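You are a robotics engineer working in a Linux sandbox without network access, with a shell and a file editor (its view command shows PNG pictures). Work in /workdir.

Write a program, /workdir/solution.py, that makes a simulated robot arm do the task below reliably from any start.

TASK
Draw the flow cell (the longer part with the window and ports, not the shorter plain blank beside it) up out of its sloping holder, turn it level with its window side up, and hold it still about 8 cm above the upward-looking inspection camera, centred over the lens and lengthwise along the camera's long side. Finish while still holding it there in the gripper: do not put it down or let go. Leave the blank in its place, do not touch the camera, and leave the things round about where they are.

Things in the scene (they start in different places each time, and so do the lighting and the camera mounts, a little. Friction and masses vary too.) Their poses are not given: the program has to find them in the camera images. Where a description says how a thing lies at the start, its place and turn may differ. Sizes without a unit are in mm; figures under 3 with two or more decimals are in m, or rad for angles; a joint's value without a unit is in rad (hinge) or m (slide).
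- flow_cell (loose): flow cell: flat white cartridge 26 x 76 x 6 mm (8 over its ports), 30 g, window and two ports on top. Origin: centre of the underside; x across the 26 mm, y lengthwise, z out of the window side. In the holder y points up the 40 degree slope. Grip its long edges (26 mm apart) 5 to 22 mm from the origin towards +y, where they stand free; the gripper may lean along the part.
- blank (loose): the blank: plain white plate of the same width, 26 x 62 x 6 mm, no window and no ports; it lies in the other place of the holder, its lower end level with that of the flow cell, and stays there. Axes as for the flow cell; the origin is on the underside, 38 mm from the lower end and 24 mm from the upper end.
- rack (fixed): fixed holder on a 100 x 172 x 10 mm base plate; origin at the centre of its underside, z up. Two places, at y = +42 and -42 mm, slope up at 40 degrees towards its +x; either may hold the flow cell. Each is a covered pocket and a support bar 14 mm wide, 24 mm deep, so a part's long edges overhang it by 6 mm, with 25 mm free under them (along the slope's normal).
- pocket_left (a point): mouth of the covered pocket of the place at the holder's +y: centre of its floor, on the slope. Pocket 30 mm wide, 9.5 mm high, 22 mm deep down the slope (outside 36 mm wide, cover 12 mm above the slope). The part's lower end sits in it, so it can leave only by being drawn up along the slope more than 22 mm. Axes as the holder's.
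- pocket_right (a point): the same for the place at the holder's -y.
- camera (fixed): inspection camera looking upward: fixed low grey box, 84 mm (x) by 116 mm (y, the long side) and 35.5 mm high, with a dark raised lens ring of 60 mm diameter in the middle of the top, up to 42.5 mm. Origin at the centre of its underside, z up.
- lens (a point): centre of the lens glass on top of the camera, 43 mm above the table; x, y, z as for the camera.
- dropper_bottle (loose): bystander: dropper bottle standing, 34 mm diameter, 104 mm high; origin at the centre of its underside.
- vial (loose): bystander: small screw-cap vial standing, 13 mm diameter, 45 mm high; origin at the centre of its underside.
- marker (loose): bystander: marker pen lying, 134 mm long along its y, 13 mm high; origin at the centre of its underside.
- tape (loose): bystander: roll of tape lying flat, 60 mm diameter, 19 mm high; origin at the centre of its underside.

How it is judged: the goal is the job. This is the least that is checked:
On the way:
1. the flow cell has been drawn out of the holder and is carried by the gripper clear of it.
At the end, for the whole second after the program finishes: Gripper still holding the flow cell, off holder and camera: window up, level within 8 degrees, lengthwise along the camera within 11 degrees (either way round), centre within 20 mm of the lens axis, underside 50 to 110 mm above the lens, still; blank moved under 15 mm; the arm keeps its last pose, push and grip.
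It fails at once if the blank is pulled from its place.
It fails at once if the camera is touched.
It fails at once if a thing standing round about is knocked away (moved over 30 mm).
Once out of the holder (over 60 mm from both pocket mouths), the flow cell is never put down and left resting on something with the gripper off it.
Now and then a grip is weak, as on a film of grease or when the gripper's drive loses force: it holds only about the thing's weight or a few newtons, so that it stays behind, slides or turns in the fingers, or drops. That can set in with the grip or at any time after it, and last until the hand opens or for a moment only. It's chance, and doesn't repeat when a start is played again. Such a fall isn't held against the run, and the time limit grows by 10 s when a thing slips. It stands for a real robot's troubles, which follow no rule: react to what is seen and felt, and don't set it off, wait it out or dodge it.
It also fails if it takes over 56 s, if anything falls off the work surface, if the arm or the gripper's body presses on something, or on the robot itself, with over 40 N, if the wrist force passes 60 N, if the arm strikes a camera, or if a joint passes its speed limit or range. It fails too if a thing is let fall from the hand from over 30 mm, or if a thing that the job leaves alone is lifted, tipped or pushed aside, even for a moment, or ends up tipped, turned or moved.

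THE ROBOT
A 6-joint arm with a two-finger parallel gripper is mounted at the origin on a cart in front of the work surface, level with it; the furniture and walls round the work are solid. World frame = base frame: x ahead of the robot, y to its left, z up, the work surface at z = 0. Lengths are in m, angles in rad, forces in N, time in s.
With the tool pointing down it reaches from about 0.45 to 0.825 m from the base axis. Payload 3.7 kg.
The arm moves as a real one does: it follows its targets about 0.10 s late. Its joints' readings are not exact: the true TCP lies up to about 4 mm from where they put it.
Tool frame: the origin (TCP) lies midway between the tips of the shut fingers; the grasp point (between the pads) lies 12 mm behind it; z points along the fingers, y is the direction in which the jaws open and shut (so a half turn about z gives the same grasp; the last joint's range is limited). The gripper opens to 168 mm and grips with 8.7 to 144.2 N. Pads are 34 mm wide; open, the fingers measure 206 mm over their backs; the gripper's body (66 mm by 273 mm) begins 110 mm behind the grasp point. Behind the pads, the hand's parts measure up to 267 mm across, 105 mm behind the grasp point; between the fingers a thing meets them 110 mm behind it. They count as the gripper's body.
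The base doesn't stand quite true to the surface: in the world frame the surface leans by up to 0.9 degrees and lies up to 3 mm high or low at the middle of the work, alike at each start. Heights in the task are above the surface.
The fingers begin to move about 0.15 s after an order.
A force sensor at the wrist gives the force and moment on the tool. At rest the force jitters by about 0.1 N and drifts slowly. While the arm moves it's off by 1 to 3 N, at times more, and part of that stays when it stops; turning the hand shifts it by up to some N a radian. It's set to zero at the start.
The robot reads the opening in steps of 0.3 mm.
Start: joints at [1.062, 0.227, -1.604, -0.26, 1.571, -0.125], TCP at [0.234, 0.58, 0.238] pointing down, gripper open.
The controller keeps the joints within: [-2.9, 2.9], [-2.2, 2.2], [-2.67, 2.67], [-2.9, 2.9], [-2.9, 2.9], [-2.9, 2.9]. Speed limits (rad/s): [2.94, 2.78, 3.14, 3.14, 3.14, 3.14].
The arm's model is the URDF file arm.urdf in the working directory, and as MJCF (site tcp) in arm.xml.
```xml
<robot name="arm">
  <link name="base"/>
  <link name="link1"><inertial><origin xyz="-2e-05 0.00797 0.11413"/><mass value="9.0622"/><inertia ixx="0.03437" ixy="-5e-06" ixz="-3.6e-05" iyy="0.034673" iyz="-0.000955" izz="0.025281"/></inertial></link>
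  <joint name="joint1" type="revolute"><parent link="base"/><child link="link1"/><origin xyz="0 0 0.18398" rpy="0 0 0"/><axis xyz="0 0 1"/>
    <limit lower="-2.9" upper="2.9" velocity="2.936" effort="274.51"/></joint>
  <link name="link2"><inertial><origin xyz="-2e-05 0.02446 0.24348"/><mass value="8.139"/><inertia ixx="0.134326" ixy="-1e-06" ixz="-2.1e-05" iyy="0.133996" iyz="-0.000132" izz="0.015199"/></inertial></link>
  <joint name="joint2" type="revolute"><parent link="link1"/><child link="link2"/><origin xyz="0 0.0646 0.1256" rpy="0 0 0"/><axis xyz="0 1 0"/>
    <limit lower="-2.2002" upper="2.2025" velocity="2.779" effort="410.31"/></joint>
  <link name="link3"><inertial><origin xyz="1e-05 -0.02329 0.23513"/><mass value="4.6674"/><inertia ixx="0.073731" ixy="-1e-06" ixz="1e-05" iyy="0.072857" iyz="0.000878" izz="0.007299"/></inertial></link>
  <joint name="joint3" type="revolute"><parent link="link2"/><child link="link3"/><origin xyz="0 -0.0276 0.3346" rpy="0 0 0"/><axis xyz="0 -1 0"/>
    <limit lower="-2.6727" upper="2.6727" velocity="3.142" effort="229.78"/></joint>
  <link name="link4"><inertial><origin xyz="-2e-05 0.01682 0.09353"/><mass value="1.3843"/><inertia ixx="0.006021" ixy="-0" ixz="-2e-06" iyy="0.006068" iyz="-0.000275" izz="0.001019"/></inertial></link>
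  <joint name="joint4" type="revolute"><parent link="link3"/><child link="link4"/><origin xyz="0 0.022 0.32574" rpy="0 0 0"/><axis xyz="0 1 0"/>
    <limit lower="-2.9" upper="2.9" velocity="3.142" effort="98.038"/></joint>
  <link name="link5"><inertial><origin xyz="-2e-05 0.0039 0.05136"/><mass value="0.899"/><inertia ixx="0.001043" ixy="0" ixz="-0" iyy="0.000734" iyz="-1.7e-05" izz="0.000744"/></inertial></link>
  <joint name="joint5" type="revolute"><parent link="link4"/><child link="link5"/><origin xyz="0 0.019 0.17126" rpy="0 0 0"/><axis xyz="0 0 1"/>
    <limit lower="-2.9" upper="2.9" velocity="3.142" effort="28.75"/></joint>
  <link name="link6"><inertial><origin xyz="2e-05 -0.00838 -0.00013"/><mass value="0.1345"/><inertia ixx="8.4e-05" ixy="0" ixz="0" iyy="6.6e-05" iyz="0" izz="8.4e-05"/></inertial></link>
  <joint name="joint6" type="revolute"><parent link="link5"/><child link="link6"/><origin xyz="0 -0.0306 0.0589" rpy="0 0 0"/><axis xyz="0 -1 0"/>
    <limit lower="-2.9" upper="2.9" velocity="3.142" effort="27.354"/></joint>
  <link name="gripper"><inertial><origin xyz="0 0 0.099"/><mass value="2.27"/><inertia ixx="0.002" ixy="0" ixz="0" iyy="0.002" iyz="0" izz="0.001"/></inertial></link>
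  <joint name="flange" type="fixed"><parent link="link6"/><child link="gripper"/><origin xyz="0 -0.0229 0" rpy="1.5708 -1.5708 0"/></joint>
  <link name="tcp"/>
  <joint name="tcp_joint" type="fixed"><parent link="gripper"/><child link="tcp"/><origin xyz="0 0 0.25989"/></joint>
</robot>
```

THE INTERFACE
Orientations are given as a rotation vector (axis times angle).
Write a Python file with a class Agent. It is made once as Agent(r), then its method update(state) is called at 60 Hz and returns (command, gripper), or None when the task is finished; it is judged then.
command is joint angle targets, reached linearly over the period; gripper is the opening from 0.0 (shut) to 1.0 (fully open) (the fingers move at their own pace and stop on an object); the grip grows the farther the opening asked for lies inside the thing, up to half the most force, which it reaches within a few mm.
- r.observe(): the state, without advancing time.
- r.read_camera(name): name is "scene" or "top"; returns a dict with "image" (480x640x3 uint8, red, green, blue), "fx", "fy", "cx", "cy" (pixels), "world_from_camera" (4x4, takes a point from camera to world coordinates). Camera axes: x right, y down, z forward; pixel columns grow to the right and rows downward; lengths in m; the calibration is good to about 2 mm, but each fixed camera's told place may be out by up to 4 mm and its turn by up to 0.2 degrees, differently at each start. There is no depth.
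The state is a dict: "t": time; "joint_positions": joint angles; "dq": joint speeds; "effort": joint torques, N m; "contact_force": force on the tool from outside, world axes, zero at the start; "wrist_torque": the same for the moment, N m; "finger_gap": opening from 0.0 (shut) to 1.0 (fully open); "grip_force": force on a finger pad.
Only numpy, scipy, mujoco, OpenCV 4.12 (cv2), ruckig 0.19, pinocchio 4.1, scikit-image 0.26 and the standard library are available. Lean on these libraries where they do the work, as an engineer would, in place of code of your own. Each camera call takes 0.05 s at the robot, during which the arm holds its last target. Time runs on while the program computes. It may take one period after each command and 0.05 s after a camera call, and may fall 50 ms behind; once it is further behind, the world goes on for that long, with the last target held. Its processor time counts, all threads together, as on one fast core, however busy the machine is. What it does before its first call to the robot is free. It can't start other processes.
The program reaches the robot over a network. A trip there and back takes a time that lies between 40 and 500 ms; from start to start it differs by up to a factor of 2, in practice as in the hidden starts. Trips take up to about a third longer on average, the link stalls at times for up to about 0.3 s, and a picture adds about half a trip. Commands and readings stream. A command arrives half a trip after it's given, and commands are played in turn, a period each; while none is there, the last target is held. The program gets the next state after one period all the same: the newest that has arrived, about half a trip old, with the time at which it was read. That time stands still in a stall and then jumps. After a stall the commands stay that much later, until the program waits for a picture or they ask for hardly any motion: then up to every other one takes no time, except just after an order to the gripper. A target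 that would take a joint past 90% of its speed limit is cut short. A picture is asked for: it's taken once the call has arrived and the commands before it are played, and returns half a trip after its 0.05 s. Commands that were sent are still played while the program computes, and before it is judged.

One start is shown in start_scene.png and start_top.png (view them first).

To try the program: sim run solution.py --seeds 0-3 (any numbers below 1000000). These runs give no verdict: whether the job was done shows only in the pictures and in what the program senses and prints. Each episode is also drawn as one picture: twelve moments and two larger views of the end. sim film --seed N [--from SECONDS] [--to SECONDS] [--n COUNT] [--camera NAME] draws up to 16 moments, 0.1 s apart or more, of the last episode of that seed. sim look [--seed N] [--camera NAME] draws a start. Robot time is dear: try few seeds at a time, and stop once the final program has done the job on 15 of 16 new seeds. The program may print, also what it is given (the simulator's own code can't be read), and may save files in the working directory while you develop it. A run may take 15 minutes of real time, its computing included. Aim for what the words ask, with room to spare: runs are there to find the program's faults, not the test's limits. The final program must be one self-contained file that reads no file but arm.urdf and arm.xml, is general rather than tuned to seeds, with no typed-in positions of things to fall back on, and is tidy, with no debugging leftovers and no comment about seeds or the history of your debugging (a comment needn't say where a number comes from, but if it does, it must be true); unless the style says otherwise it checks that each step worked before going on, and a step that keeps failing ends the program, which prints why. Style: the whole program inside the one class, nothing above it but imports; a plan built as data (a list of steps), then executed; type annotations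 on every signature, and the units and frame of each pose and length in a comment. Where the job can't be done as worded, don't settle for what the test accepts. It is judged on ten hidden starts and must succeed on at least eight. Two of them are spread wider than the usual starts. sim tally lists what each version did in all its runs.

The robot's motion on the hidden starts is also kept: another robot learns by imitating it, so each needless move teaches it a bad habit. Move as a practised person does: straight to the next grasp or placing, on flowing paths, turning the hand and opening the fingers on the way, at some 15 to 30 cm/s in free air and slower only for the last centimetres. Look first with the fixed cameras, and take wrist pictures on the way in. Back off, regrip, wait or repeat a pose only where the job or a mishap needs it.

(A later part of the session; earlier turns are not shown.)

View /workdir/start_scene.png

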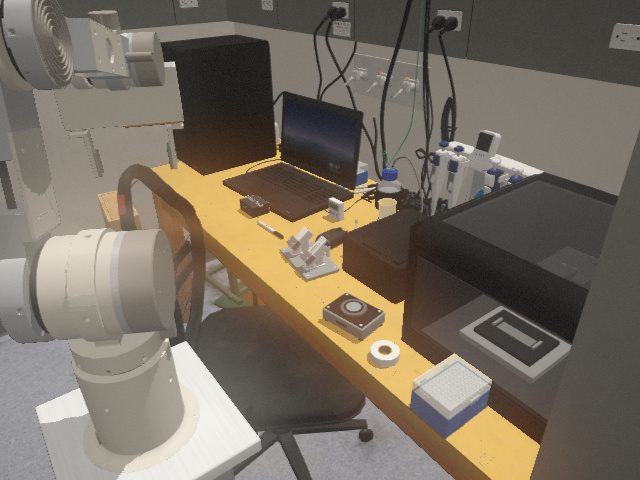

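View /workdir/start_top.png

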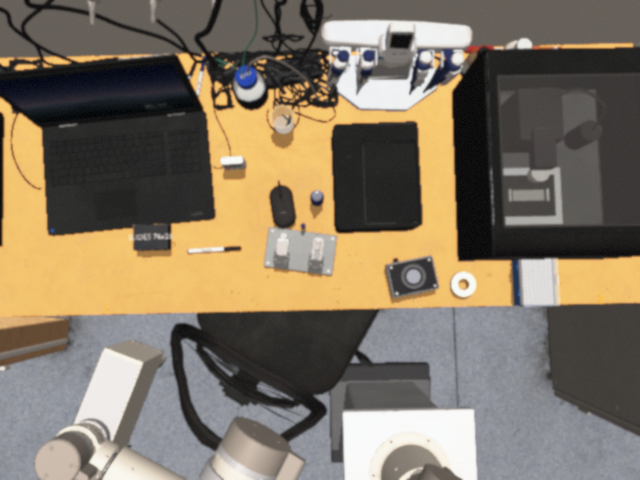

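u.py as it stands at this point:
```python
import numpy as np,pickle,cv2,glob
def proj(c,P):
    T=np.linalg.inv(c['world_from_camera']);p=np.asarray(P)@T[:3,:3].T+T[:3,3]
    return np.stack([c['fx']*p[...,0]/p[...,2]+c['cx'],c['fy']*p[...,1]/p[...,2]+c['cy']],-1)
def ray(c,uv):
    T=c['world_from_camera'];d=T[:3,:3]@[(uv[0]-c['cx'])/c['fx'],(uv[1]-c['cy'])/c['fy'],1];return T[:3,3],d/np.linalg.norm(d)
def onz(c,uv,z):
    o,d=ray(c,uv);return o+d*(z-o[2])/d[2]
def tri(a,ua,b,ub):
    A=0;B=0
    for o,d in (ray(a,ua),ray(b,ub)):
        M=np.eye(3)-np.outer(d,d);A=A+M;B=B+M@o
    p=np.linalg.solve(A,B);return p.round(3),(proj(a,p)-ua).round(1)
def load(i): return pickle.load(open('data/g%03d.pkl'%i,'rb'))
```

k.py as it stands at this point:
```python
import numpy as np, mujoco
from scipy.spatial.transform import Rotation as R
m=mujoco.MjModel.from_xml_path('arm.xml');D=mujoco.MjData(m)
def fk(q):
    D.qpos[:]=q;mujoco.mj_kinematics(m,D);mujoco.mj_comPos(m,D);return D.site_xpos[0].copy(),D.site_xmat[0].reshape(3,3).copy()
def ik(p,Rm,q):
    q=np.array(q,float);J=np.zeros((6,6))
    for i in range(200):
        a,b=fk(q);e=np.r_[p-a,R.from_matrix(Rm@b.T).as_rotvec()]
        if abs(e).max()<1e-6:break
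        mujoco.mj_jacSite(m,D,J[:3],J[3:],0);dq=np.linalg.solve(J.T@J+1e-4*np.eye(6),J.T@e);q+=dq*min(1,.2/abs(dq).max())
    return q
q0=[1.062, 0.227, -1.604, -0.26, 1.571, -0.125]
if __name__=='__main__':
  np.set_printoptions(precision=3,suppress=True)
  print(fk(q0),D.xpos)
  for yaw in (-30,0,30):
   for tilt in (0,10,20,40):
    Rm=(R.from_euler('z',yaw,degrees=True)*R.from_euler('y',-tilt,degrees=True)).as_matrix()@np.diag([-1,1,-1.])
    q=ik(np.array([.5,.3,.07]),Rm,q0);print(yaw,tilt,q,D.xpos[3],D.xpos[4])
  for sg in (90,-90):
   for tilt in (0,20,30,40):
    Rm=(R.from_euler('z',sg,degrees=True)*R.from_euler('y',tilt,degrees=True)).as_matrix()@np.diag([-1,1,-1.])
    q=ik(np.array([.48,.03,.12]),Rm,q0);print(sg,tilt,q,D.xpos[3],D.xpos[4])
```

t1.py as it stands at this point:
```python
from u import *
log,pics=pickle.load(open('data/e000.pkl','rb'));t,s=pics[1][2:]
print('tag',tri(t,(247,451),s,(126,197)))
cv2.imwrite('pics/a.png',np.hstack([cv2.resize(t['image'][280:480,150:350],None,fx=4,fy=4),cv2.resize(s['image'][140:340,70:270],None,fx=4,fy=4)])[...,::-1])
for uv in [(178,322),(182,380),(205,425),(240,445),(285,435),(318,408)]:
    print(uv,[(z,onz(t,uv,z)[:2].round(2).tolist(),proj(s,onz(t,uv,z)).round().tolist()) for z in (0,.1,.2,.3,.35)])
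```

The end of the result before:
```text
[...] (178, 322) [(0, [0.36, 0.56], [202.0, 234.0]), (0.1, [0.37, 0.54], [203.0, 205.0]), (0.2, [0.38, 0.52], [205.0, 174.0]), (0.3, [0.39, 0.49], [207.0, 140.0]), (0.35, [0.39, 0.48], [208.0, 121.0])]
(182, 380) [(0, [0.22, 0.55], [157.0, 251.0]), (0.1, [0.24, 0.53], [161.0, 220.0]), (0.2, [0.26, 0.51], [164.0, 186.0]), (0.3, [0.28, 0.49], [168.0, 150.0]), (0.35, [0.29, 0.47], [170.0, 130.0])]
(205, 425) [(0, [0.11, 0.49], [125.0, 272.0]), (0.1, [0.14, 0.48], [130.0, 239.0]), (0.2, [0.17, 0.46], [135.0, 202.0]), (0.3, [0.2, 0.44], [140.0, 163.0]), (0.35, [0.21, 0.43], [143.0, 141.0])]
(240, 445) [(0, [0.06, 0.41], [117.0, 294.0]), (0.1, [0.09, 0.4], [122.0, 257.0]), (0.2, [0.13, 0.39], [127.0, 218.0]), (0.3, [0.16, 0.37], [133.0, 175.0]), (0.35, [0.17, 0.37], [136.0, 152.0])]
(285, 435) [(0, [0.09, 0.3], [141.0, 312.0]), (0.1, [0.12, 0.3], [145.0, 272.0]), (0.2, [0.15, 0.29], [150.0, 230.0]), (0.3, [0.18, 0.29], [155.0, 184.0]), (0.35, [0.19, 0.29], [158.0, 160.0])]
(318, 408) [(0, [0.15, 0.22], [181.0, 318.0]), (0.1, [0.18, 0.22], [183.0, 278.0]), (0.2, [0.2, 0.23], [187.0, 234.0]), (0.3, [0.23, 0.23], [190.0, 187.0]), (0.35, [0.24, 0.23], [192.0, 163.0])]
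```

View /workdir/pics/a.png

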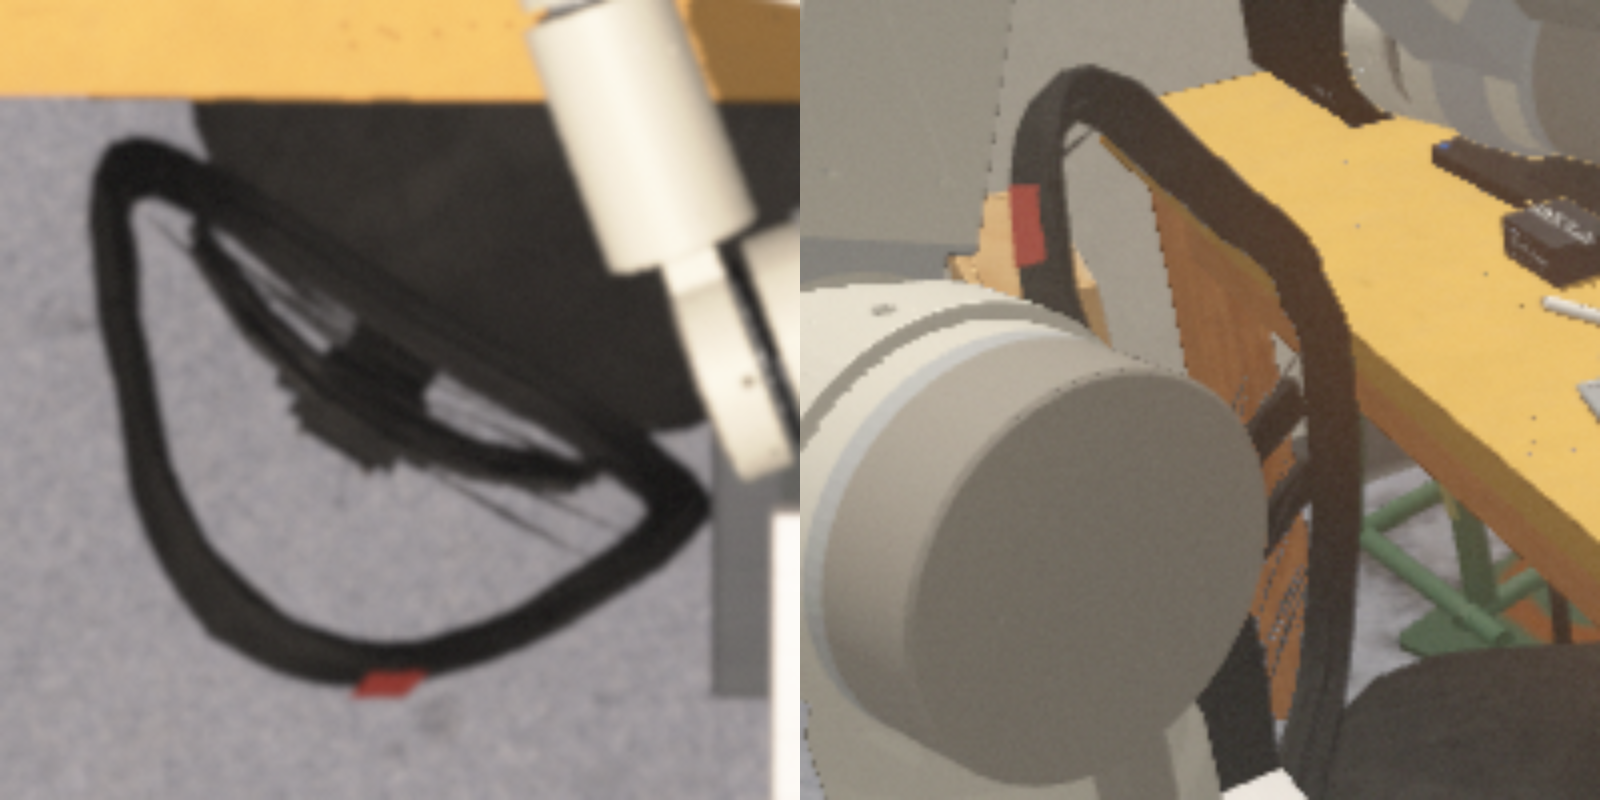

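```bash
cd /workdir; cat > solution.py <<'E'
import itertools
import os
from collections import deque
from typing import Any, Callable, Generator, NamedTuple, Optional

import cv2
import mujoco
import numpy as np
from ruckig import ControlInterface, InputParameter, OutputParameter, Result, Ruckig
from scipy.interpolate import CubicSpline
from scipy.ndimage import gaussian_filter1d, map_coordinates
from scipy.optimize import least_squares
from scipy.spatial.transform import Rotation, Slerp


class Agent:
    """Draws the flow cell out of its holder and holds it level over the inspection camera.

    Lengths are in m, angles in rad, forces in N and times in s. A pose is a 4x4 matrix, in the
    world frame unless its comment names another. The holder, camera, cell and tool frames are
    those of the task description.
    """

    # An action yields once per control period and returns None, or the reason why it failed.
    Action = Generator[None, None, Optional[str]]

    class Step(NamedTuple):
        name: str
        action: Callable[[], "Agent.Action"]
        resume: str  # the step to go on with after a failure
        mishap_only: bool = False  # skipped unless a failure leads to it

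    class View(NamedTuple):
        yellow: np.ndarray  # image, high on the bench top
        white: np.ndarray  # image, high on white and light grey things
        matrix: np.ndarray  # 3x4, world point (m) to homogeneous pixel
        eye: np.ndarray  # m, world: the camera's centre

    PERIOD = 1 / 60  # s
    MAX_FAILURES = 4  # of any one step

    # Sizes (m) along each thing's own x, y, z; the origin is the centre of the underside.
    CELL = np.array([0.026, 0.076, 0.006])
    PLATE = np.array([0.100, 0.172, 0.010])
    CAMERA = np.array([0.084, 0.116, 0.0355])
    SLOPE = np.radians(40)
    SEAT = np.array([0.0025, 0.042, 0.057])  # m, holder frame: origin of a seated part (y is +-)
    HOLD_HEIGHT = 0.043 + 0.080  # m, camera frame: lens height plus the wanted distance

    STROKE = 0.168  # m, widest opening
    PAD_DEPTH = 0.012  # m, tool frame: from the grasp point to the TCP along z
    GRIP_AT = 0.0135  # m, cell frame: y of the grasp point in the holder
    OPEN_GAP = 0.052  # m, opening on the way in
    TOUCH_GAP = 0.0275  # m, opening at which only a hand that is off centre touches the cell
    SIDE_STIFFNESS = 3500.0  # N/m, of a finger pushing the cell against the pocket's wall
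    SIDE_PLAY = 0.002  # m, of the cell to each side in its pocket
    DRAW_LENGTH = 0.070  # m, up the slope: the cell is then out, or the pads have slid off it
    TRAVEL_HEIGHT = 0.160  # m, of the TCP above the bench: clear of the holder and bystanders
    FIRM_GRIP = 40.0  # N, on a pad
    BUMP_FORCE = 22.0  # N, at the wrist

    FREE_SPEED = 0.28  # m/s
    NEAR_SPEED = 0.10  # m/s, close to things
    JOINT_SPEED = 1.5  # rad/s

    def __init__(self, r: Any) -> None:
        self.robot = r
        beside_program = os.path.join(os.path.dirname(os.path.abspath(__file__)), "arm.xml")
        self.model = mujoco.MjModel.from_xml_path(
            "arm.xml" if os.path.exists("arm.xml") else beside_program)
        self.data = mujoco.MjData(self.model)
        cv2.setNumThreads(1)

        self.state: dict[str, Any] = r.observe()
        self.history: deque[dict[str, Any]] = deque([self.state], maxlen=120)
        self.joints = np.array(self.state["joint_positions"])  # rad, commanded
        self.opening = self.STROKE  # m, commanded
        # m, world: straight ahead of the start, past the chair and out of the cameras' way.
        self.lookout = self._tool_pose(self.joints)[:3, 3] + [0.17, 0.0, 0.0]

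        self.view_shift = {"top": np.zeros(3), "scene": np.zeros(3)}  # m, world: mount corrections
        self.first_top: Optional[Agent.View] = None
        self.bench_z = 0.0  # m, world
        self.camera = np.eye(4)  # pose of the inspection camera
        self.seat = np.eye(4)  # pose of the cell when seated in the holder
        self.cell = np.eye(4)  # pose of the cell where it was last seen lying
        self.grasp = np.eye(4)  # pose of the tool for picking it up there
        self.in_holder = True
        self.cell_in_tool = np.eye(4)  # pose of the held cell, tool frame

        self.plan = [
            self.Step("survey", self._survey, resume="survey"),
            self.Step("let go", self._let_go, resume="let go", mishap_only=True),
            self.Step("find again", self._find_again, resume="find again", mishap_only=True),
            self.Step("reach", self._reach, resume="let go"),
            self.Step("grip", self._grip, resume="let go"),
            self.Step("carry", self._carry, resume="let go"),
            self.Step("confirm", self._confirm, resume="let go"),
        ]
        self.execution = self._execute()

    def update(self, state: dict[str, Any]) -> Optional[tuple[np.ndarray, float]]:
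        self.state = state
        self.history.append(state)
        try:
            next(self.execution)
        except StopIteration:
            return None
        return self.joints.copy(), self.opening / self.STROKE

    def _execute(self) -> Generator[None, None, None]:
        """Runs the plan. A failed step leads to its resume step, until it has failed too often."""
        names = [step.name for step in self.plan]
        failures = dict.fromkeys(names, 0)
        index, recovering = 0, False
        while index < len(self.plan):
            step = self.plan[index]
            try:
                fault = None if step.mishap_only and not recovering else (yield from step.action())
            except ValueError as error:
                print(f"Giving up in step '{step.name}': {error}.")
                return
            if fault is None:
                index += 1
                continue
            failures[step.name] += 1
            if failures[step.name] >= self.MAX_FAILURES:
                print(f"Giving up, step '{step.name}' keeps failing: {fault}.")
                return
            print(f"Step '{step.name}' failed at {self.state['t']:.1f} s: {fault}.")
            index = names.index(step.resume)
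            recovering = self.plan[index].mishap_only
        print("Done: the flow cell is held over the inspection camera.")

    # ---------------------------------------------------------------- steps

    def _survey(self) -> Action:
        """Finds the holder, the inspection camera and the place that holds the flow cell."""
        yield from ()
        top, scene = self._look("top"), self._look("scene")
        guess = self._detect(top, self.PLATE, has_lens=False)
        lens_guess = self._detect(top, self.CAMERA, has_lens=True)
        if guess is None or lens_guess is None:
            return "the holder or the inspection camera is not in the picture"
        from_top = self._fit_box(top, self.PLATE, guess, 0.0)
        from_scene = self._fit_box(scene, self.PLATE, from_top, 0.0)
        if np.linalg.norm(from_scene[:2] - from_top[:2]) > 0.03:
            return "the cameras disagree on where the holder is"

        # The holder lies where the two lines of sight meet, near the nominal bench height. What
        # each line misses that point by is the error of that camera's mount.
        sights = {"top": (top, from_top), "scene": (scene, from_scene)}
        normal, right_side, lines = np.diag([0.0, 0.0, 0.4]), np.zeros(3), {}
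        for name, (view, fit) in sights.items():
            point = np.array([fit[0], fit[1], 0.0])
            along = (point - view.eye) / np.linalg.norm(point - view.eye)
            across = np.eye(3) - np.outer(along, along)
            normal += across
            right_side += across @ point
            lines[name] = (across, point)
        origin = np.linalg.solve(normal, right_side)
        shifts = {name: across @ (origin - point) for name, (across, point) in lines.items()}
        top, scene = self._shifted(top, shifts["top"]), self._shifted(scene, shifts["scene"])
        holder = self._pose(origin, "z", 0.7 * from_top[2] + 0.3 * from_scene[2])

        # The plate looks the same after a half turn, so there are four places to compare.
        seats = [holder @ self._pose((0, 0, 0), "z", turn)
                 @ self._pose(self.SEAT * [1, side, 1], "ZX", (-np.pi / 2, self.SLOPE))
                 for turn in (0.0, np.pi) for side in (1, -1)]
        likeness = np.array([self._cell_likeness([top, scene], seat) for seat in seats])
        second, best = np.sort(likeness)[-2:]
        if best - second < 0.15:
            return "the flow cell cannot be told from the blank"

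        x, y, yaw = self._fit_box(top, self.CAMERA, lens_guess, origin[2])
        # Of the two ways round, take the one in which the hand leans towards the holder.
        if np.dot([-np.sin(yaw), np.cos(yaw)], origin[:2] - [x, y]) < 0:
            yaw += np.pi
        self.camera = self._pose((x, y, origin[2]), "z", yaw)
        self.view_shift, self.first_top, self.bench_z = shifts, top, origin[2]
        self.seat = seats[likeness.argmax()]
        self._aim_in_holder(self.seat)
        return None

    def _reach(self) -> Action:
        """Brings the fingers down on both sides of the cell."""
        self.opening = self.OPEN_GAP
        target = self.grasp[:3, 3]
        corners = [np.array([target[0], target[1], self.bench_z + self.TRAVEL_HEIGHT + 0.02])]
        if self._tool_pose(self.joints)[0, 3] < self.lookout[0] - 0.1:
            corners.insert(0, self.lookout)
        fault = yield from self._move(corners, self.grasp, turn=(0.0, 0.07), near=(0.0, 0.025))
        if fault is None and not self.in_holder:
            fault = yield from self._feel_for_bench()
        return fault

    def _grip(self) -> Action:
        """Closes almost to the cell's width, centres the hand by feel, and then squeezes."""
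        self.opening = self.TOUCH_GAP
        unloaded = self._force()  # N, world: the sensor's reading before anything is touched
        for _ in range(self._ticks(2.0)):
            yield
            if self._gap() > self.OPEN_GAP - 0.008:
                unloaded = self._force()
            elif self._gap() < self.TOUCH_GAP + 0.001 or self._fingers_stopped():
                break
        jaw_axis = self.grasp[:3, 1]
        for _ in range(3):
            push = (self._force(2) - unloaded) @ jaw_axis  # N
            if abs(push) < 1.5:
                break
            shift = min(abs(push) / self.SIDE_STIFFNESS + self.SIDE_PLAY, 0.007)  # m
            yield from self._nudge(np.sign(push) * shift * jaw_axis)
            if abs(push) < 10.0:
                break
            yield from self._settle()
        if self._gap() > self.CELL[0] + 0.007:
            return "the fingers are stopped by something wider than the cell"

        self.opening = 0.0
        for _ in range(self._ticks(1.5)):
            yield
            if self.state["grip_force"] > self.FIRM_GRIP or not self._holding():
                break
        if not self._holding():
            return "there is nothing between the fingers"
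        if self.state["grip_force"] < self.FIRM_GRIP:
            return "the grip is weak"
        load = self._force(2) - unloaded
        if np.linalg.norm(load) > 0.6 * self.BUMP_FORCE:
            yield from self._nudge(0.002 * load / np.linalg.norm(load))
            yield from self._settle()

        # The jaws centre the cell across its width, wherever it was thought to be.
        self.cell_in_tool = np.linalg.inv(self._tool_pose(self.joints)) @ self.cell
        self.cell_in_tool[1, 3] = 0.0
        return None

    def _carry(self) -> Action:
        """Draws the cell out and, in the same motion, turns it level and takes it over the lens."""
        start = self._tool_pose(self.joints)[:3, 3]
        goal = self._holding_pose()
        height = self.bench_z + self.TRAVEL_HEIGHT
        corners = []
        if self.in_holder:
            # A slight rise off the slope keeps the cell from dragging on its support.
            corners.append(start + self.cell[:3, :3] @ [0.0, self.DRAW_LENGTH, 0.003])
        clear = corners[0] if corners else start
        corners.append(np.array([clear[0], clear[1], height]))
        fault = yield from self._move(corners, goal, turn=(0.085, 0.0), near=(0.05, 0.0),
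                                      laden=True)
        return fault

    def _confirm(self) -> Action:
        """Looks at the held cell, and makes up for it if it has slid or turned in the fingers."""
        for _ in range(4):
            yield from self._settle()
            views = [self._look("top"), self._look("scene")]
            yield
            if not self._holding():
                return "the cell slipped out of the fingers"
            tool = self._tool_pose(self.state["joint_positions"])
            seen = self._find_in_hand(views, tool)
            if seen is None:
                raise ValueError("the cell is in the fingers but cannot be made out there")
            offset = seen[:3, 3] - self.camera[:3, 3] - [0.0, 0.0, self.HOLD_HEIGHT]  # m, world
            tilt = np.arccos(min(seen[2, 2], 1.0))
            if np.linalg.norm(offset[:2]) < 0.010 and abs(offset[2]) < 0.015 and tilt < 0.075:
                return None
            print(f"The cell is {1000 * np.linalg.norm(offset):.0f} mm and "
                  f"{np.degrees(tilt):.0f} degrees off: correcting.")
            self.cell_in_tool = np.linalg.inv(tool) @ seen
            fault = yield from self._move([], self._holding_pose(), laden=True)
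            if fault is not None:
                return fault
        raise ValueError("the cell keeps moving in the fingers")

    def _let_go(self) -> Action:
        """Opens the hand and lifts it clear, unless that would drop the cell."""
        tool = self._tool_pose(self.joints)
        lies_here = np.linalg.norm(tool[:3, 3] - self.grasp[:3, 3]) < 0.02
        if self._holding() and self._gap() < self.CELL[0] + 0.002 and not lies_here:
            raise ValueError("the hand is blocked while it carries the cell")
        self.opening = self.OPEN_GAP
        if tool[2, 3] > self.grasp[2, 3] + 0.04:
            return None
        for _ in range(self._ticks(1.5)):
            yield
            if self._gap() > self.OPEN_GAP - 0.01:
                break
        tool[2, 3] += 0.06
        fault = yield from self._move([], tool, near=(0.02, 0.0))
        return fault

    def _find_again(self) -> Action:
        """Looks for the lost cell: first in the holder, then, with the arm aside, on the bench."""
        yield from self._settle()
        if self.in_holder and self._find_in_holder([self._look("scene")]):
            return None
        here = self._tool_pose(self.joints)[:3, 3]
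        if np.linalg.norm(here - self.lookout) > 0.01:
            aside = self._pose(self.lookout, "x", np.pi)
            rise = np.array([here[0], here[1], max(here[2] + 0.03, self.TRAVEL_HEIGHT + 0.03)])
            fault = yield from self._move([rise], self._nearer_half_turn(aside))
            if fault is not None:
                return fault
            yield from self._settle()
        views = [self._look("top"), self._look("scene")]
        if self._find_in_holder(views) or self._find_on_bench(views):
            return None
        return "the cell lies neither in the holder nor flat and free on the bench"

    # ---------------------------------------------------------------- grasps

    def _aim_in_holder(self, cell: np.ndarray) -> None:
        """Chooses the grasp for a cell at this pose on the slope."""
        self.in_holder = True
        self.cell = cell
        point = cell[:3] @ [0.0, self.GRIP_AT, self.CELL[2] / 2, 1.0]  # m, world: grasp point
        self.grasp = self._upright_grasp(point - [0.0, 0.0, self.PAD_DEPTH], cell)

    def _upright_grasp(self, tcp: np.ndarray, cell: np.ndarray) -> np.ndarray:
        """Tool pose at tcp (m, world), pointing down, with the jaws across the cell's width."""
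        yaw = np.arctan2(cell[1, 0], cell[0, 0]) + np.pi / 2
        return self._nearer_half_turn(self._pose(tcp, "ZX", (yaw, np.pi)))

    def _nearer_half_turn(self, tool: np.ndarray) -> np.ndarray:
        """Of a downward tool pose and its half turn, the one with the last joint nearer zero."""
        if tool[:2, 0] @ tool[:2, 3] < 0:
            return tool @ self._pose((0, 0, 0), "z", np.pi)
        return tool

    def _holding_pose(self) -> np.ndarray:
        """Tool pose that puts the held cell level over the lens, either way round."""
        options = [self.camera @ self._pose((0, 0, self.HOLD_HEIGHT), "z", turn)
                   @ np.linalg.inv(self.cell_in_tool) for turn in (0.0, np.pi)]
        leans = [-tool[:3, 2] @ self.camera[:3, 1] for tool in options]  # towards the holder
        if -options[0][2, 2] < np.cos(np.radians(82)):
            raise ValueError("the cell has turned too far in the fingers to be held level")
        if abs(leans[0]) > 0.4:
            return options[int(np.argmax(leans))]
        wrist_turns = [tool[:2, 0] @ tool[:2, 3] for tool in options]
        hand_x = self._tool_pose(self.joints)[:3, 0]
        nearness = [tool[:3, 0] @ hand_x + turn for tool, turn in zip(options, wrist_turns)]
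        return options[int(np.argmax(nearness))]

    # ---------------------------------------------------------------- senses

    def _gap(self) -> float:
        """Measured opening, m."""
        return self.state["finger_gap"] * self.STROKE

    def _holding(self) -> bool:
        return self._gap() > self.CELL[0] - 0.004

    def _force(self, count: int = 4) -> np.ndarray:
        """Force on the tool (N, world), averaged over the newest readings."""
        return np.mean([state["contact_force"] for state in list(self.history)[-count:]], axis=0)

    def _fingers_stopped(self) -> bool:
        earlier = [s for s in self.history if s["t"] < self.state["t"] - 0.15][-1]
        return abs(earlier["finger_gap"] * self.STROKE - self._gap()) < 0.0005

    # ---------------------------------------------------------------- motion

    def _ticks(self, duration: float) -> int:
        return round(duration / self.PERIOD)

    @staticmethod
    def _pose(position: Any, axes: str, angles: Any) -> np.ndarray:
        """Pose from a position (m) and Euler angles (rad)."""
        pose = np.eye(4)
        pose[:3, :3] = Rotation.from_euler(axes, angles).as_matrix()
        pose[:3, 3] = position
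        return pose

    def _tool_pose(self, joints: np.ndarray) -> np.ndarray:
        self.data.qpos[:] = joints
        mujoco.mj_kinematics(self.model, self.data)
        pose = np.eye(4)
        pose[:3, :3] = self.data.site_xmat[0].reshape(3, 3)
        pose[:3, 3] = self.data.site_xpos[0]
        return pose

    def _solve_joints(self, position: np.ndarray, rotation: np.ndarray,
                      guess: np.ndarray) -> np.ndarray:
        """Joint angles near the guess that put the tool at this position (m) and rotation."""
        joints, jacobian = guess.copy(), np.zeros((6, 6))
        for _ in range(30):
            now = self._tool_pose(joints)
            turn = cv2.Rodrigues(rotation @ now[:3, :3].T)[0].ravel()
            error = np.concatenate([position - now[:3, 3], turn])
            if np.abs(error).max() < 2e-5:
                if np.all(np.abs(joints) < self.model.jnt_range[:, 1] - 0.03):
                    return joints
                break
            mujoco.mj_comPos(self.model, self.data)
            mujoco.mj_jacSite(self.model, self.data, jacobian[:3], jacobian[3:], 0)
            joints += np.linalg.solve(jacobian.T @ jacobian + 1e-5 * np.eye(6), jacobian.T @ error)
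        raise ValueError(f"the arm cannot reach {np.round(position, 3)} m with the hand so turned")

    @staticmethod
    def _rounded_path(points: list[np.ndarray], count: int) -> tuple[np.ndarray, float]:
        """Evenly spaced points (m, world) along a polyline with rounded corners; its length."""
        legs = np.linalg.norm(np.diff(points, axis=0), axis=1) + 1e-9
        share = np.linspace(0.0, 1.0, 30)[:, None]
        pieces = [points[0][None]]
        for i in range(1, len(points) - 1):
            before = 0.5 * legs[i - 1]
            after = min(0.6 * legs[i], 0.12) if i == len(points) - 2 else 0.5 * legs[i]
            entry = points[i] + (points[i - 1] - points[i]) * before / legs[i - 1]
            leave = points[i] + (points[i + 1] - points[i]) * after / legs[i]
            pieces.append((1 - share) ** 2 * entry + 2 * share * (1 - share) * points[i]
                          + share ** 2 * leave)
        dense = np.vstack(pieces + [points[-1][None]])
        arc = np.append(0.0, np.cumsum(np.linalg.norm(np.diff(dense, axis=0), axis=1)))
        even = np.linspace(0.0, arc[-1], count)
        return np.column_stack([np.interp(even, arc, axis) for axis in dense.T]), arc[-1]

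    def _joint_path(self, corners: list[np.ndarray], goal: np.ndarray, turn: tuple[float, float],
                    near: tuple[float, float]) -> CubicSpline:
        """Joint angles as a function of the time (s) the path would take at cruising speed."""
        count = 70
        start = self._tool_pose(self.joints)
        points, length = self._rounded_path([start[:3, 3], *corners, goal[:3, 3]], count)
        length = max(length, 1e-6)
        arc = np.linspace(0.0, length, count)
        hold = np.minimum(turn, 0.6 * length)
        progress = np.clip((arc - hold[0]) / (length - hold.sum()), 0.0, 1.0)
        ends = Rotation.from_matrix([start[:3, :3], goal[:3, :3]])
        rotations = Slerp([0.0, 1.0], ends)(0.5 - 0.5 * np.cos(np.pi * progress)).as_matrix()
        joints = [self.joints]
        for point, rotation in zip(points[1:], rotations[1:]):
            joints.append(self._solve_joints(point, rotation, joints[-1]))

        step = arc[1]
        middle = arc[1:] - step / 2
        speed = np.full(count - 1, self.FREE_SPEED)
        for zone, distance in ((near[0], middle), (near[1], length - middle)):
            if zone > 0:
                speed = np.minimum(speed, self.NEAR_SPEED + 3.0 * np.maximum(distance - zone, 0))
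        bend = np.linalg.norm(np.diff(points, 2, axis=0), axis=1) / step ** 2  # 1/m
        speed[1:] = np.minimum(speed[1:], np.sqrt(0.8 / (bend + 1e-6)))
        times = np.maximum(step / speed,
                           np.abs(np.diff(joints, axis=0)).max(axis=1) / self.JOINT_SPEED)
        times = gaussian_filter1d(times, 2.0, mode="nearest") + 1e-5
        return CubicSpline(np.append(0.0, np.cumsum(times)), joints)

    def _move(self, corners: list[np.ndarray], goal: np.ndarray,
              turn: tuple[float, float] = (0.0, 0.0), near: tuple[float, float] = (0.0, 0.0),
              laden: bool = False) -> Action:
        """Moves the TCP round the corners (m, world) to the goal pose in one flowing motion.

        turn and near are lengths (m) at the start and the end of the path over which the hand
        does not turn, and over which it goes slowly. The motion stops early if the hand meets
        something or, when laden, loses the cell.
        """
        path = self._joint_path(corners, goal, turn, near)
        timer, request, output = Ruckig(1, self.PERIOD), InputParameter(1), OutputParameter(1)
        request.target_position = [path.x[-1]]
        request.max_velocity, request.max_acceleration, request.max_jerk = [1.0], [2.5], [12.0]
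        while True:
            result = timer.update(request, output)
            output.pass_to_input(request)
            self.joints = path(min(output.new_position[0], path.x[-1]))
            yield
            if np.linalg.norm(self._force(2)) > self.BUMP_FORCE:
                yield from self._back_off()
                return "the hand met something"
            lost = laden and not self._holding()
            if lost and request.control_interface != ControlInterface.Velocity:
                request.control_interface = ControlInterface.Velocity
                request.max_acceleration, request.max_jerk = [4.0], [25.0]
            elif result != Result.Working:
                return "the cell slipped out of the fingers" if lost else None

    def _glide(self, joints: np.ndarray, duration: float) -> Generator[None, None, None]:
        """Makes a short smooth move to these joint angles."""
        start = self.joints
        for share in np.linspace(0.0, 1.0, self._ticks(duration) + 1)[1:]:
            self.joints = start + (joints - start) * (0.5 - 0.5 * np.cos(np.pi * share))
            yield

    def _nudge(self, shift: np.ndarray) -> Generator[None, None, None]:
        """Shifts the hand by a few mm (shift in m, world)."""
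        tool = self._tool_pose(self.joints)
        yield from self._glide(self._solve_joints(tool[:3, 3] + shift, tool[:3, :3], self.joints),
                               0.25)

    def _back_off(self) -> Generator[None, None, None]:
        """Returns to where the arm was when it last felt no more than a light force."""
        light = [state for state in self.history
                 if np.linalg.norm(state["contact_force"]) < 0.3 * self.BUMP_FORCE]
        joints = np.array((light[-1] if light else self.history[0])["joint_positions"])
        yield from self._glide(joints, max(0.25, 2.0 * np.abs(joints - self.joints).max()))
        yield from self._settle()

    def _settle(self) -> Generator[None, None, None]:
        """Waits until the readings show that the arm has caught up with its target and rests."""
        target = self._tool_pose(self.joints)[:3, 3]
        for _ in range(self._ticks(0.8)):
            yield
            lag = np.linalg.norm(self._tool_pose(self.state["joint_positions"])[:3, 3] - target)
            if lag < 0.001 and np.abs(self.state["dq"]).max() < 0.02:
                return

    def _feel_for_bench(self) -> Action:
        """Lowers the fingertips until they touch the bench, and lifts them just off it."""
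        yield from self._settle()
        unloaded = self._force()
        tool = self._tool_pose(self.joints)
        position = tool[:3, 3].copy()
        while position[2] > tool[2, 3] - 0.018:
            measured = self._tool_pose(self.state["joint_positions"])[2, 3]  # m, world
            if self._force(2)[2] - unloaded[2] > 2.5:
                yield from self._nudge(np.array([0.0, 0.0, measured + 0.0008 - position[2]]))
                return None
            if measured - position[2] < 0.0015:  # never far ahead of the delayed readings
                position[2] -= 0.004 * self.PERIOD
            self.joints = self._solve_joints(position, tool[:3, :3], self.joints)
            yield
        return "the bench is not where it should be"

    # ---------------------------------------------------------------- vision

    def _look(self, name: str) -> View:
        shot = self.robot.read_camera(name)
        red, green, blue = cv2.split(shot["image"].astype(np.float32))
        lens = np.array([[shot["fx"], 0, shot["cx"]], [0, shot["fy"], shot["cy"]], [0, 0, 1]])
        mount = np.asarray(shot["world_from_camera"])
        view = self.View((red + green) / 2 - blue, blue, lens @ np.linalg.inv(mount)[:3],
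                         mount[:3, 3])
        return self._shifted(view, self.view_shift[name])

    def _shifted(self, view: View, shift: np.ndarray) -> View:
        """The same picture with its camera moved by shift (m, world)."""
        return view._replace(matrix=view.matrix @ self._pose(-shift, "z", 0.0),
                             eye=view.eye + shift)

    @staticmethod
    def _project(view: View, points: np.ndarray) -> np.ndarray:
        """Pixels (column, row) of points (m, world)."""
        scaled = points.reshape(-1, 3) @ view.matrix[:, :3].T + view.matrix[:, 3]
        return (scaled[:, :2] / scaled[:, 2:]).reshape(*points.shape[:-1], 2)

    @staticmethod
    def _sample(image: np.ndarray, pixels: np.ndarray) -> np.ndarray:
        """Image values at a two-dimensional array of pixels (column, row)."""
        return cv2.remap(image, pixels.astype(np.float32), None, cv2.INTER_LINEAR)

    @staticmethod
    def _grid(*axes: Any) -> np.ndarray:
        """All combinations of the values on the axes, indexed by axis, as the last dimension."""
        return np.stack(np.meshgrid(*axes, indexing="ij"), axis=-1)

    def _bench_grid(self, step: float, height: float) -> np.ndarray:
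        """Points (m, world) of a level grid over the part of the bench that the arm can reach."""
        return self._grid(np.arange(0.25, 0.92, step), np.arange(-0.6, 0.8, step), [height])[:, :, 0]

    def _detect(self, top: View, size: np.ndarray, has_lens: bool) -> Optional[np.ndarray]:
        """Rough (x, y, yaw), world, of a grey plate or of a dark box with a lens, on the bench."""
        step, margin = 0.005, 24  # m; grid cells
        grid = self._bench_grid(step, size[2])
        pixels = self._project(top, grid)
        bench = np.clip((self._sample(top.yellow, pixels) - 30) / 40, 0, 1)
        light = np.clip((self._sample(top.white, pixels) - 70) / 50, 0, 1) * (1 - bench)
        rim = np.array([p for p in itertools.product((-1, -0.6, -0.2, 0.2, 0.6, 1), repeat=2)
                        if max(abs(p[0]), abs(p[1])) == 1])
        # Each cue is a map and the points (m, the thing's frame) at which it should be high.
        cues = [(bench, rim * (size[:2] / 2 + 0.008)),
                (1 - bench - light if has_lens else light, rim * (size[:2] / 2 - 0.008))]
        if has_lens:
            cues.append((light, rim[::3] * 0.008))
        rows, columns = np.array(bench.shape) - 2 * margin
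        best, found = 0.7, None
        for yaw in np.radians(np.arange(-90, 90, 6)):
            turn = self._pose((0, 0, 0), "z", yaw)[:2, :2]
            score = np.zeros((rows, columns), np.float32)
            for image, points in cues:
                offsets = np.round(points @ turn.T / step).astype(int) + margin
                score += sum(image[i:i + rows, j:j + columns] for i, j in offsets) / len(offsets)
            i, j = np.unravel_index(score.argmax(), score.shape)
            if score[i, j] / len(cues) > best:
                best = score[i, j] / len(cues)
                found = np.append(grid[i + margin, j + margin, :2], yaw)
        return found

    def _fit_box(self, view: View, size: np.ndarray, guess: np.ndarray, z: float) -> np.ndarray:
        """Refines (x, y, yaw), world, of a box standing at height z (m) by its outline."""
        corners = self._grid((-0.5, 0.5), (-0.5, 0.5), (0, 1)).reshape(-1, 3) * size

        def pixels_of(place: np.ndarray, points: np.ndarray) -> np.ndarray:
            pose = self._pose((place[0], place[1], z), "z", place[2])
            return self._project(view, points @ pose[:3, :3].T + pose[:3, 3])

        def misfit(place: np.ndarray, points: np.ndarray, normals: np.ndarray,
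                   edges: np.ndarray) -> np.ndarray:
            return np.sum((pixels_of(place, points) - edges) * normals, axis=1)

        place = guess
        for reach in (6.0, 3.0, 2.5):  # pixels searched to each side of the outline
            outline = pixels_of(place, corners)
            hull = cv2.convexHull(outline.astype(np.float32), returnPoints=False)[:, 0]
            points, normals = [], []
            for i, j in zip(hull, np.roll(hull, -1)):
                side = outline[j] - outline[i]
                length = np.linalg.norm(side)
                if length < 6:
                    continue
                normal = np.array([side[1], -side[0]]) / length
                normal *= np.sign(normal @ (outline[i] - outline.mean(axis=0)))
                for share in np.linspace(0.1, 0.9, int(length / 1.5)):
                    points.append(corners[i] + share * (corners[j] - corners[i]))
                    normals.append(normal)
            points, normals = np.array(points), np.array(normals)
            centres, offsets = pixels_of(place, points), np.arange(-reach, reach + 0.01, 0.25)
            lines = centres[:, None] + normals[:, None] * offsets[:, None]
            profile = map_coordinates(view.yellow, [lines[..., 1], lines[..., 0]], order=1)
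            rise = np.diff(profile, axis=1)
            weight = np.clip(rise - 0.4 * rise.max(axis=1, keepdims=True), 0, None) + 1e-9
            edges = centres + normals * (weight @ (offsets[1:] - 0.125) / weight.sum(axis=1))[:, None]
            clear = profile[:, -1] - profile[:, 0] > 40  # the bench shows beyond the edge
            if clear.sum() < 10:
                raise ValueError("the outline of the holder or the inspection camera is hidden")
            place = least_squares(misfit, place, loss="cauchy", f_scale=0.5, xtol=1e-4,
                                  x_scale=[0.001, 0.001, 0.01],
                                  args=(points[clear], normals[clear], edges[clear])).x
        return place

    def _cell_likeness(self, views: list[View], seat: np.ndarray) -> float:
        """How much the part at this seat pose shows the flow cell's window and greater length."""
        # Patches (m, cell frame): beside the window, the window, and beyond the blank's end.
        patches = [((-0.009, 0.009), np.linspace(-0.008, 0.018, 8)),
                   ((-0.002, 0.002), np.linspace(-0.010, 0.004, 8)),
                   ((-0.009, 0.009), np.linspace(0.029, 0.034, 4))]
        likeness = 0.0
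        for view in views:
            face, window, tip = (
                self._sample(view.white, self._project(
                    view, self._grid(xs, ys, [self.CELL[2]])[:, :, 0] @ seat[:3, :3].T
                    + seat[:3, 3])).mean() for xs, ys in patches)
            likeness += (face + 2 * min(face - window, 30) + min(tip - face, 0)) / 200
        return likeness

    def _hidden_by_arm(self, view: View) -> np.ndarray:
        """Mask of the pixels in which the arm, the hand's body or its nearer finger is seen."""
        tool = self._tool_pose(self.state["joint_positions"])
        links = self.data.xpos[2:7].copy()  # m, world: the joints from the shoulder to the wrist
        side = np.sign((view.eye - tool[:3, 3]) @ tool[:3, 1])
        pad = self._gap() / 2
        # Boxes as their x, y and z ranges (m, tool frame): finger, body, wrist.
        boxes = [((-0.018, 0.018), (side * pad, side * (pad + 0.02)), (-0.12, 0.0)),
                 ((-0.036, 0.036), (-0.14, 0.14), (-0.26, -0.115)),
                 ((-0.045, 0.045), (-0.045, 0.045), (-0.36, -0.26))]
        solids = [self._grid(*box).reshape(-1, 3) @ tool[:3, :3].T + tool[:3, 3] for box in boxes]
        cube = self._grid(*[(-0.05, 0.05)] * 3).reshape(-1, 3)
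        solids += [np.vstack([a + cube, b + cube]) for a, b in zip(links, links[1:])]
        mask = np.zeros(view.white.shape, np.float32)
        for solid in solids:
            hull = cv2.convexHull(np.round(self._project(view, solid)).astype(np.int32))
            cv2.fillConvexPoly(mask, hull, 1.0)
        return mask

    def _outline_contrast(self, view: View, hidden: np.ndarray,
                          poses: np.ndarray) -> tuple[np.ndarray, np.ndarray]:
        """For each cell pose, the light-on-dark evidence along its outline and the share seen."""
        ring = np.array([(-0.5, -0.5), (0.5, -0.5), (0.5, 0.5), (-0.5, 0.5)])
        corners = np.array([(*xy, z) for z in (1, 0) for xy in ring]) * self.CELL
        points = (poses[:, :3, :3] @ corners.T).transpose(0, 2, 1) + poses[:, None, :3, 3]
        pixels = self._project(view, points).astype(np.float32)
        face, underside = pixels[:, :4], pixels[:, 4:]
        sides = np.roll(face, -1, axis=1) - face
        normals = sides[..., ::-1] * np.float32([1, -1])
        normals /= np.linalg.norm(normals, axis=2, keepdims=True) + 1e-6
        normals *= np.sign(np.sum(normals * (face - face.mean(axis=1, keepdims=True)), axis=2,
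                                  keepdims=True))
        flank = np.maximum(np.sum((underside - face) * normals, axis=2, keepdims=True), 0)
        counts = (5, 9, 5, 9)
        side = np.repeat(np.arange(4), counts)
        share = np.concatenate([(np.arange(n) + 0.7) / (n + 0.4) for n in counts])
        edge = face[:, side] + sides[:, side] * share.astype(np.float32)[:, None]
        inner = edge - 1.1 * normals[:, side]
        outer = edge + (normals * (flank + 1.1))[:, side]
        seen = 1 - self._sample(hidden, inner)
        contrast = np.tanh((self._sample(view.white, inner) - self._sample(view.white, outer)) / 80)
        return (contrast * seen).mean(axis=1), seen.mean(axis=1)

    def _fit_cell(self, views: list[View], frame: np.ndarray, axis: int, starts: np.ndarray,
                  steps: np.ndarray) -> tuple[np.ndarray, float, float]:
        """Searches for the cell's outline; returns its pose, mean contrast and share seen.

        A candidate is a shift (m) along the x, y, z of the frame (a pose) and a turn (rad) about
        that frame's given axis. The best starts are refined, beginning with the given steps.
        """
        masks = [self._hidden_by_arm(view) for view in views]

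        def rate(candidates: np.ndarray) -> tuple[np.ndarray, np.ndarray, np.ndarray]:
            poses = np.tile(np.eye(4), (len(candidates), 1, 1))
            poses[:, :3, :3] = Rotation.from_rotvec(candidates[:, 3:] * np.eye(3)[axis]).as_matrix()
            poses[:, :3, 3] = candidates[:, :3]
            poses = frame @ poses
            evidence, seen = np.mean([self._outline_contrast(view, mask, poses)
                                      for view, mask in zip(views, masks)], axis=0)
            return poses, evidence, seen

        candidates = starts.reshape(-1, 4)
        moves = self._grid(*[(-s, 0, s) if s else (0,) for s in steps]).reshape(-1, 4)
        for scale, keep in ((1.0, 12), (0.7, 6), (0.4, 3), (0.25, 2), (0.15, 1)):
            best = candidates[np.argsort(rate(candidates)[1])[-keep:]]
            candidates = np.unique((best[:, None] + scale * moves).reshape(-1, 4).round(6), axis=0)
        poses, evidence, seen = rate(candidates)
        i = evidence.argmax()
        return poses[i], evidence[i] / max(seen[i], 1e-6), seen[i]

    def _find_in_hand(self, views: list[View], tool: np.ndarray) -> Optional[np.ndarray]:
        """Pose of the held cell, which can only slide and turn in the plane of the pads."""
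        expected = tool @ self.cell_in_tool
        steps = np.array([0.002, 0.002, 0.002, 0.05])
        starts = self._grid([0.0], np.arange(-0.042, 0.043, 0.004), np.arange(-0.036, 0.021, 0.004),
                            np.radians(np.arange(-60, 91, 10)))
        pose, contrast, seen = self._fit_cell(views, expected, 0, starts, steps)
        return pose if contrast > 0.3 and seen > 0.15 else None

    def _find_in_holder(self, views: list[View]) -> bool:
        """Aims at the cell if it is seen on its slope, seated or partly drawn."""
        starts = self._grid([0.0], np.arange(0.0, 0.032, 0.002), [0.0], [0.0])
        pose, contrast, seen = self._fit_cell(views, self.seat, 0, starts,
                                              np.array([0.0, 0.001, 0.0, 0.0]))
        if contrast < 0.3 or seen < 0.8:
            return False
        self._aim_in_holder(pose)
        return True

    def _find_on_bench(self, views: list[View]) -> bool:
        """Aims at the cell if it lies flat on the bench with room for the fingers beside it."""
        top, before = views[0], self.first_top
        grid = self._bench_grid(0.004, self.bench_z + self.CELL[2])
        now = self._project(top, grid)
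        appeared = ((self._sample(top.white - before.white, now) > 45)
                    & (self._sample(top.yellow, now) < 50)
                    & (self._sample(self._hidden_by_arm(top), now) == 0))
        blobs = cv2.morphologyEx(appeared.astype(np.uint8), cv2.MORPH_CLOSE, np.ones((3, 3)))
        _, _, stats, centres = cv2.connectedComponentsWithStats(blobs)
        spots = [grid[round(row), round(column)] for (column, row), area
                 in zip(centres, stats[:, cv2.CC_STAT_AREA]) if 40 < area < 300]
        around = np.arange(-0.012, 0.013, 0.004)
        for spot in spots:
            frame = self._pose((spot[0], spot[1], self.bench_z), "z", 0.0)
            starts = self._grid(around, around, [0.0], np.radians(np.arange(-90, 90, 7.5)))
            cell, contrast, _ = self._fit_cell(views, frame, 2, starts,
                                               np.array([0.002, 0.002, 0.001, 0.05]))
            if contrast < 0.4:
                continue
            # m, cell frame: the ground that the open fingers come down on.
            reach = np.linspace(0.019, self.OPEN_GAP / 2 + 0.022, 8)
            ground = self._grid(np.append(-reach, reach), np.linspace(-0.02, 0.02, 11), [0.0])
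            for y in (0.0, 0.01, -0.01, 0.02, -0.02):
                points = (ground[:, :, 0] + [0.0, y, 0.0]) @ cell[:3, :3].T + cell[:3, 3]
                if self._sample(top.yellow, self._project(top, points)).min() > 35:
                    self.in_holder, self.cell = False, cell
                    tcp = cell[:3] @ [0.0, y, 0.0, 1.0]
                    tcp[2] = self.bench_z + 0.009
                    self.grasp = self._upright_grasp(tcp, cell)
                    return True
        return False
E
cat > off.py <<'E'
from u import *
import time,sys
from solution import Agent
import k as K
np.set_printoptions(precision=4,suppress=True,linewidth=170)
class Rb:
    def __init__(s,d,q=K.q0): s.d=d;s.q=q
    def observe(s): return dict(t=0,joint_positions=np.array(s.q),finger_gap=1,contact_force=np.zeros(3),dq=np.zeros(6),grip_force=0)
    def read_camera(s,n): return s.d[n][0]
if __name__=='__main__':
  for i in range(8):
    a=Agent(Rb(load(i)));L=[];f=a._cell_likeness
    a._cell_likeness=lambda v,s:(L.append(f(v,s)),L[-1])[1]
    t=time.process_time()
    try: next(a._survey())
    except StopIteration as e: print(i,e.value,round(time.process_time()-t,3),np.array(L).round(2),a.seat[:3,3],a.camera[:3,3],a.view_shift)
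    v=[a._look('top'),a._look('scene')];g=a._fit_cell
    def h(*x):
        r=g(*x);print('    fit',(np.linalg.inv(x[1])@r[0])[:3,3],np.round(r[1:],2));return r
    a._fit_cell=h;a._find_in_holder(v);a._find_in_holder(v[1:])
    if i==0:
        log,pics=pickle.load(open('data/e000.pkl','rb'));n,st,t,s=pics[-1]
        a.cell_in_tool=np.linalg.inv(a.grasp)@a.cell;a.robot.d=dict(top=[t],scene=[s]);a.state=st
        v=[a._look('top'),a._look('scene')];t0=time.process_time();p=a._find_in_hand(v,a._tool_pose(st['joint_positions']));print(p,time.process_time()-t0)
        print('empty holder');a._find_in_holder(v[1:])
E
python3 off.py
```

```text
0 None 1.366 [1.12 2.8  1.54 0.95] [0.5134 0.2836 0.06  ] [0.4862 0.0878 0.003 ] {'top': array([-0.0005,  0.0012,  0.0001]), 'scene': array([ 0.0005, -0.0012, -0.0012])}
    fit [0.     0.0198 0.    ] [0.47 1.  ]
    fit [0.     0.0021 0.    ] [0.51 1.  ]
    fit [ 0.0039 -0.0046  0.0041] [0.86 0.76]
[[ 0.9778 -0.2095  0.006   0.4917]
 [ 0.2096  0.9773 -0.0295  0.0821]
 [ 0.0004  0.0301  0.9995  0.1303]
 [ 0.      0.      0.      1.    ]] 0.05914537299999978
empty holder
    fit [0.     0.0203 0.    ] [0.37 0.53]
1 None 0.588 [1.34 2.72 1.31 0.88] [0.5411 0.2119 0.0588] [0.4632 0.0038 0.0018] {'top': array([ 0.0026, -0.0012,  0.    ]), 'scene': array([-0.0026,  0.0012, -0.0008])}
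    fit [ 0.      0.0014 -0.    ] [0.51 1.  ]
    fit [ 0.     -0.0008  0.    ] [0.61 1.  ]
2 None 0.747 [1.74 2.76 1.17 0.82] [0.502  0.3221 0.0592] [0.4844 0.1139 0.0022] {'top': array([-0.0026,  0.0022,  0.0002]), 'scene': array([ 0.0026, -0.0022, -0.0011])}
    fit [ 0.    -0.001  0.   ] [0.48 1.  ]
    fit [ 0.    -0.001  0.   ] [0.64 1.  ]
3 None 0.363 [1.3  2.79 1.58 0.92] [0.5058 0.3149 0.0588] [0.4583 0.0146 0.0018] {'top': array([-0.001 ,  0.0011,  0.0001]), 'scene': array([ 0.001 , -0.0011, -0.0008])}
    fit [0.     0.0201 0.    ] [0.47 1.  ]
    fit [-0.     0.001  0.   ] [0.57 1.  ]
4 None 0.474 [1.3  2.91 1.62 1.38] [0.5189 0.3469 0.059 ] [0.4861 0.0837 0.002 ] {'top': array([-0.0003,  0.0008,  0.0001]), 'scene': array([ 0.0003, -0.0008, -0.0009])}
    fit [ 0. -0.  0.] [0.5 1. ]
    fit [ 0.     -0.0003  0.    ] [0.74 1.  ]
5 None 0.542 [2.76 1.33 0.89 1.22] [0.5474 0.3493 0.0592] [0.4902 0.0513 0.0022] {'top': array([0.0001, 0.0006, 0.    ]), 'scene': array([-0.0001, -0.0006, -0.0009])}
    fit [-0.      0.0005 -0.    ] [0.52 1.  ]
    fit [-0.      0.0005 -0.    ] [0.66 1.  ]
6 None 0.451 [2.79 1.58 1.13 1.16] [0.4929 0.3202 0.0616] [0.5299 0.0243 0.0046] {'top': array([-0.    ,  0.0014,  0.0001]), 'scene': array([ 0.    , -0.0014, -0.0019])}
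    fit [-0.     0.019 -0.   ] [0.49 1.  ]
    fit [-0.     -0.0014 -0.    ] [0.67 1.  ]
7 None 0.472 [1.43 2.81 1.45 0.86] [0.4866 0.1998 0.0577] [ 0.4715 -0.0162  0.0007] {'top': array([-0.0009,  0.0008,  0.    ]), 'scene': array([ 0.0009, -0.0008, -0.0003])}
    fit [-0.     0.001  0.   ] [0.48 1.  ]
    fit [-0.      0.0012  0.    ] [0.58 1.  ]
```

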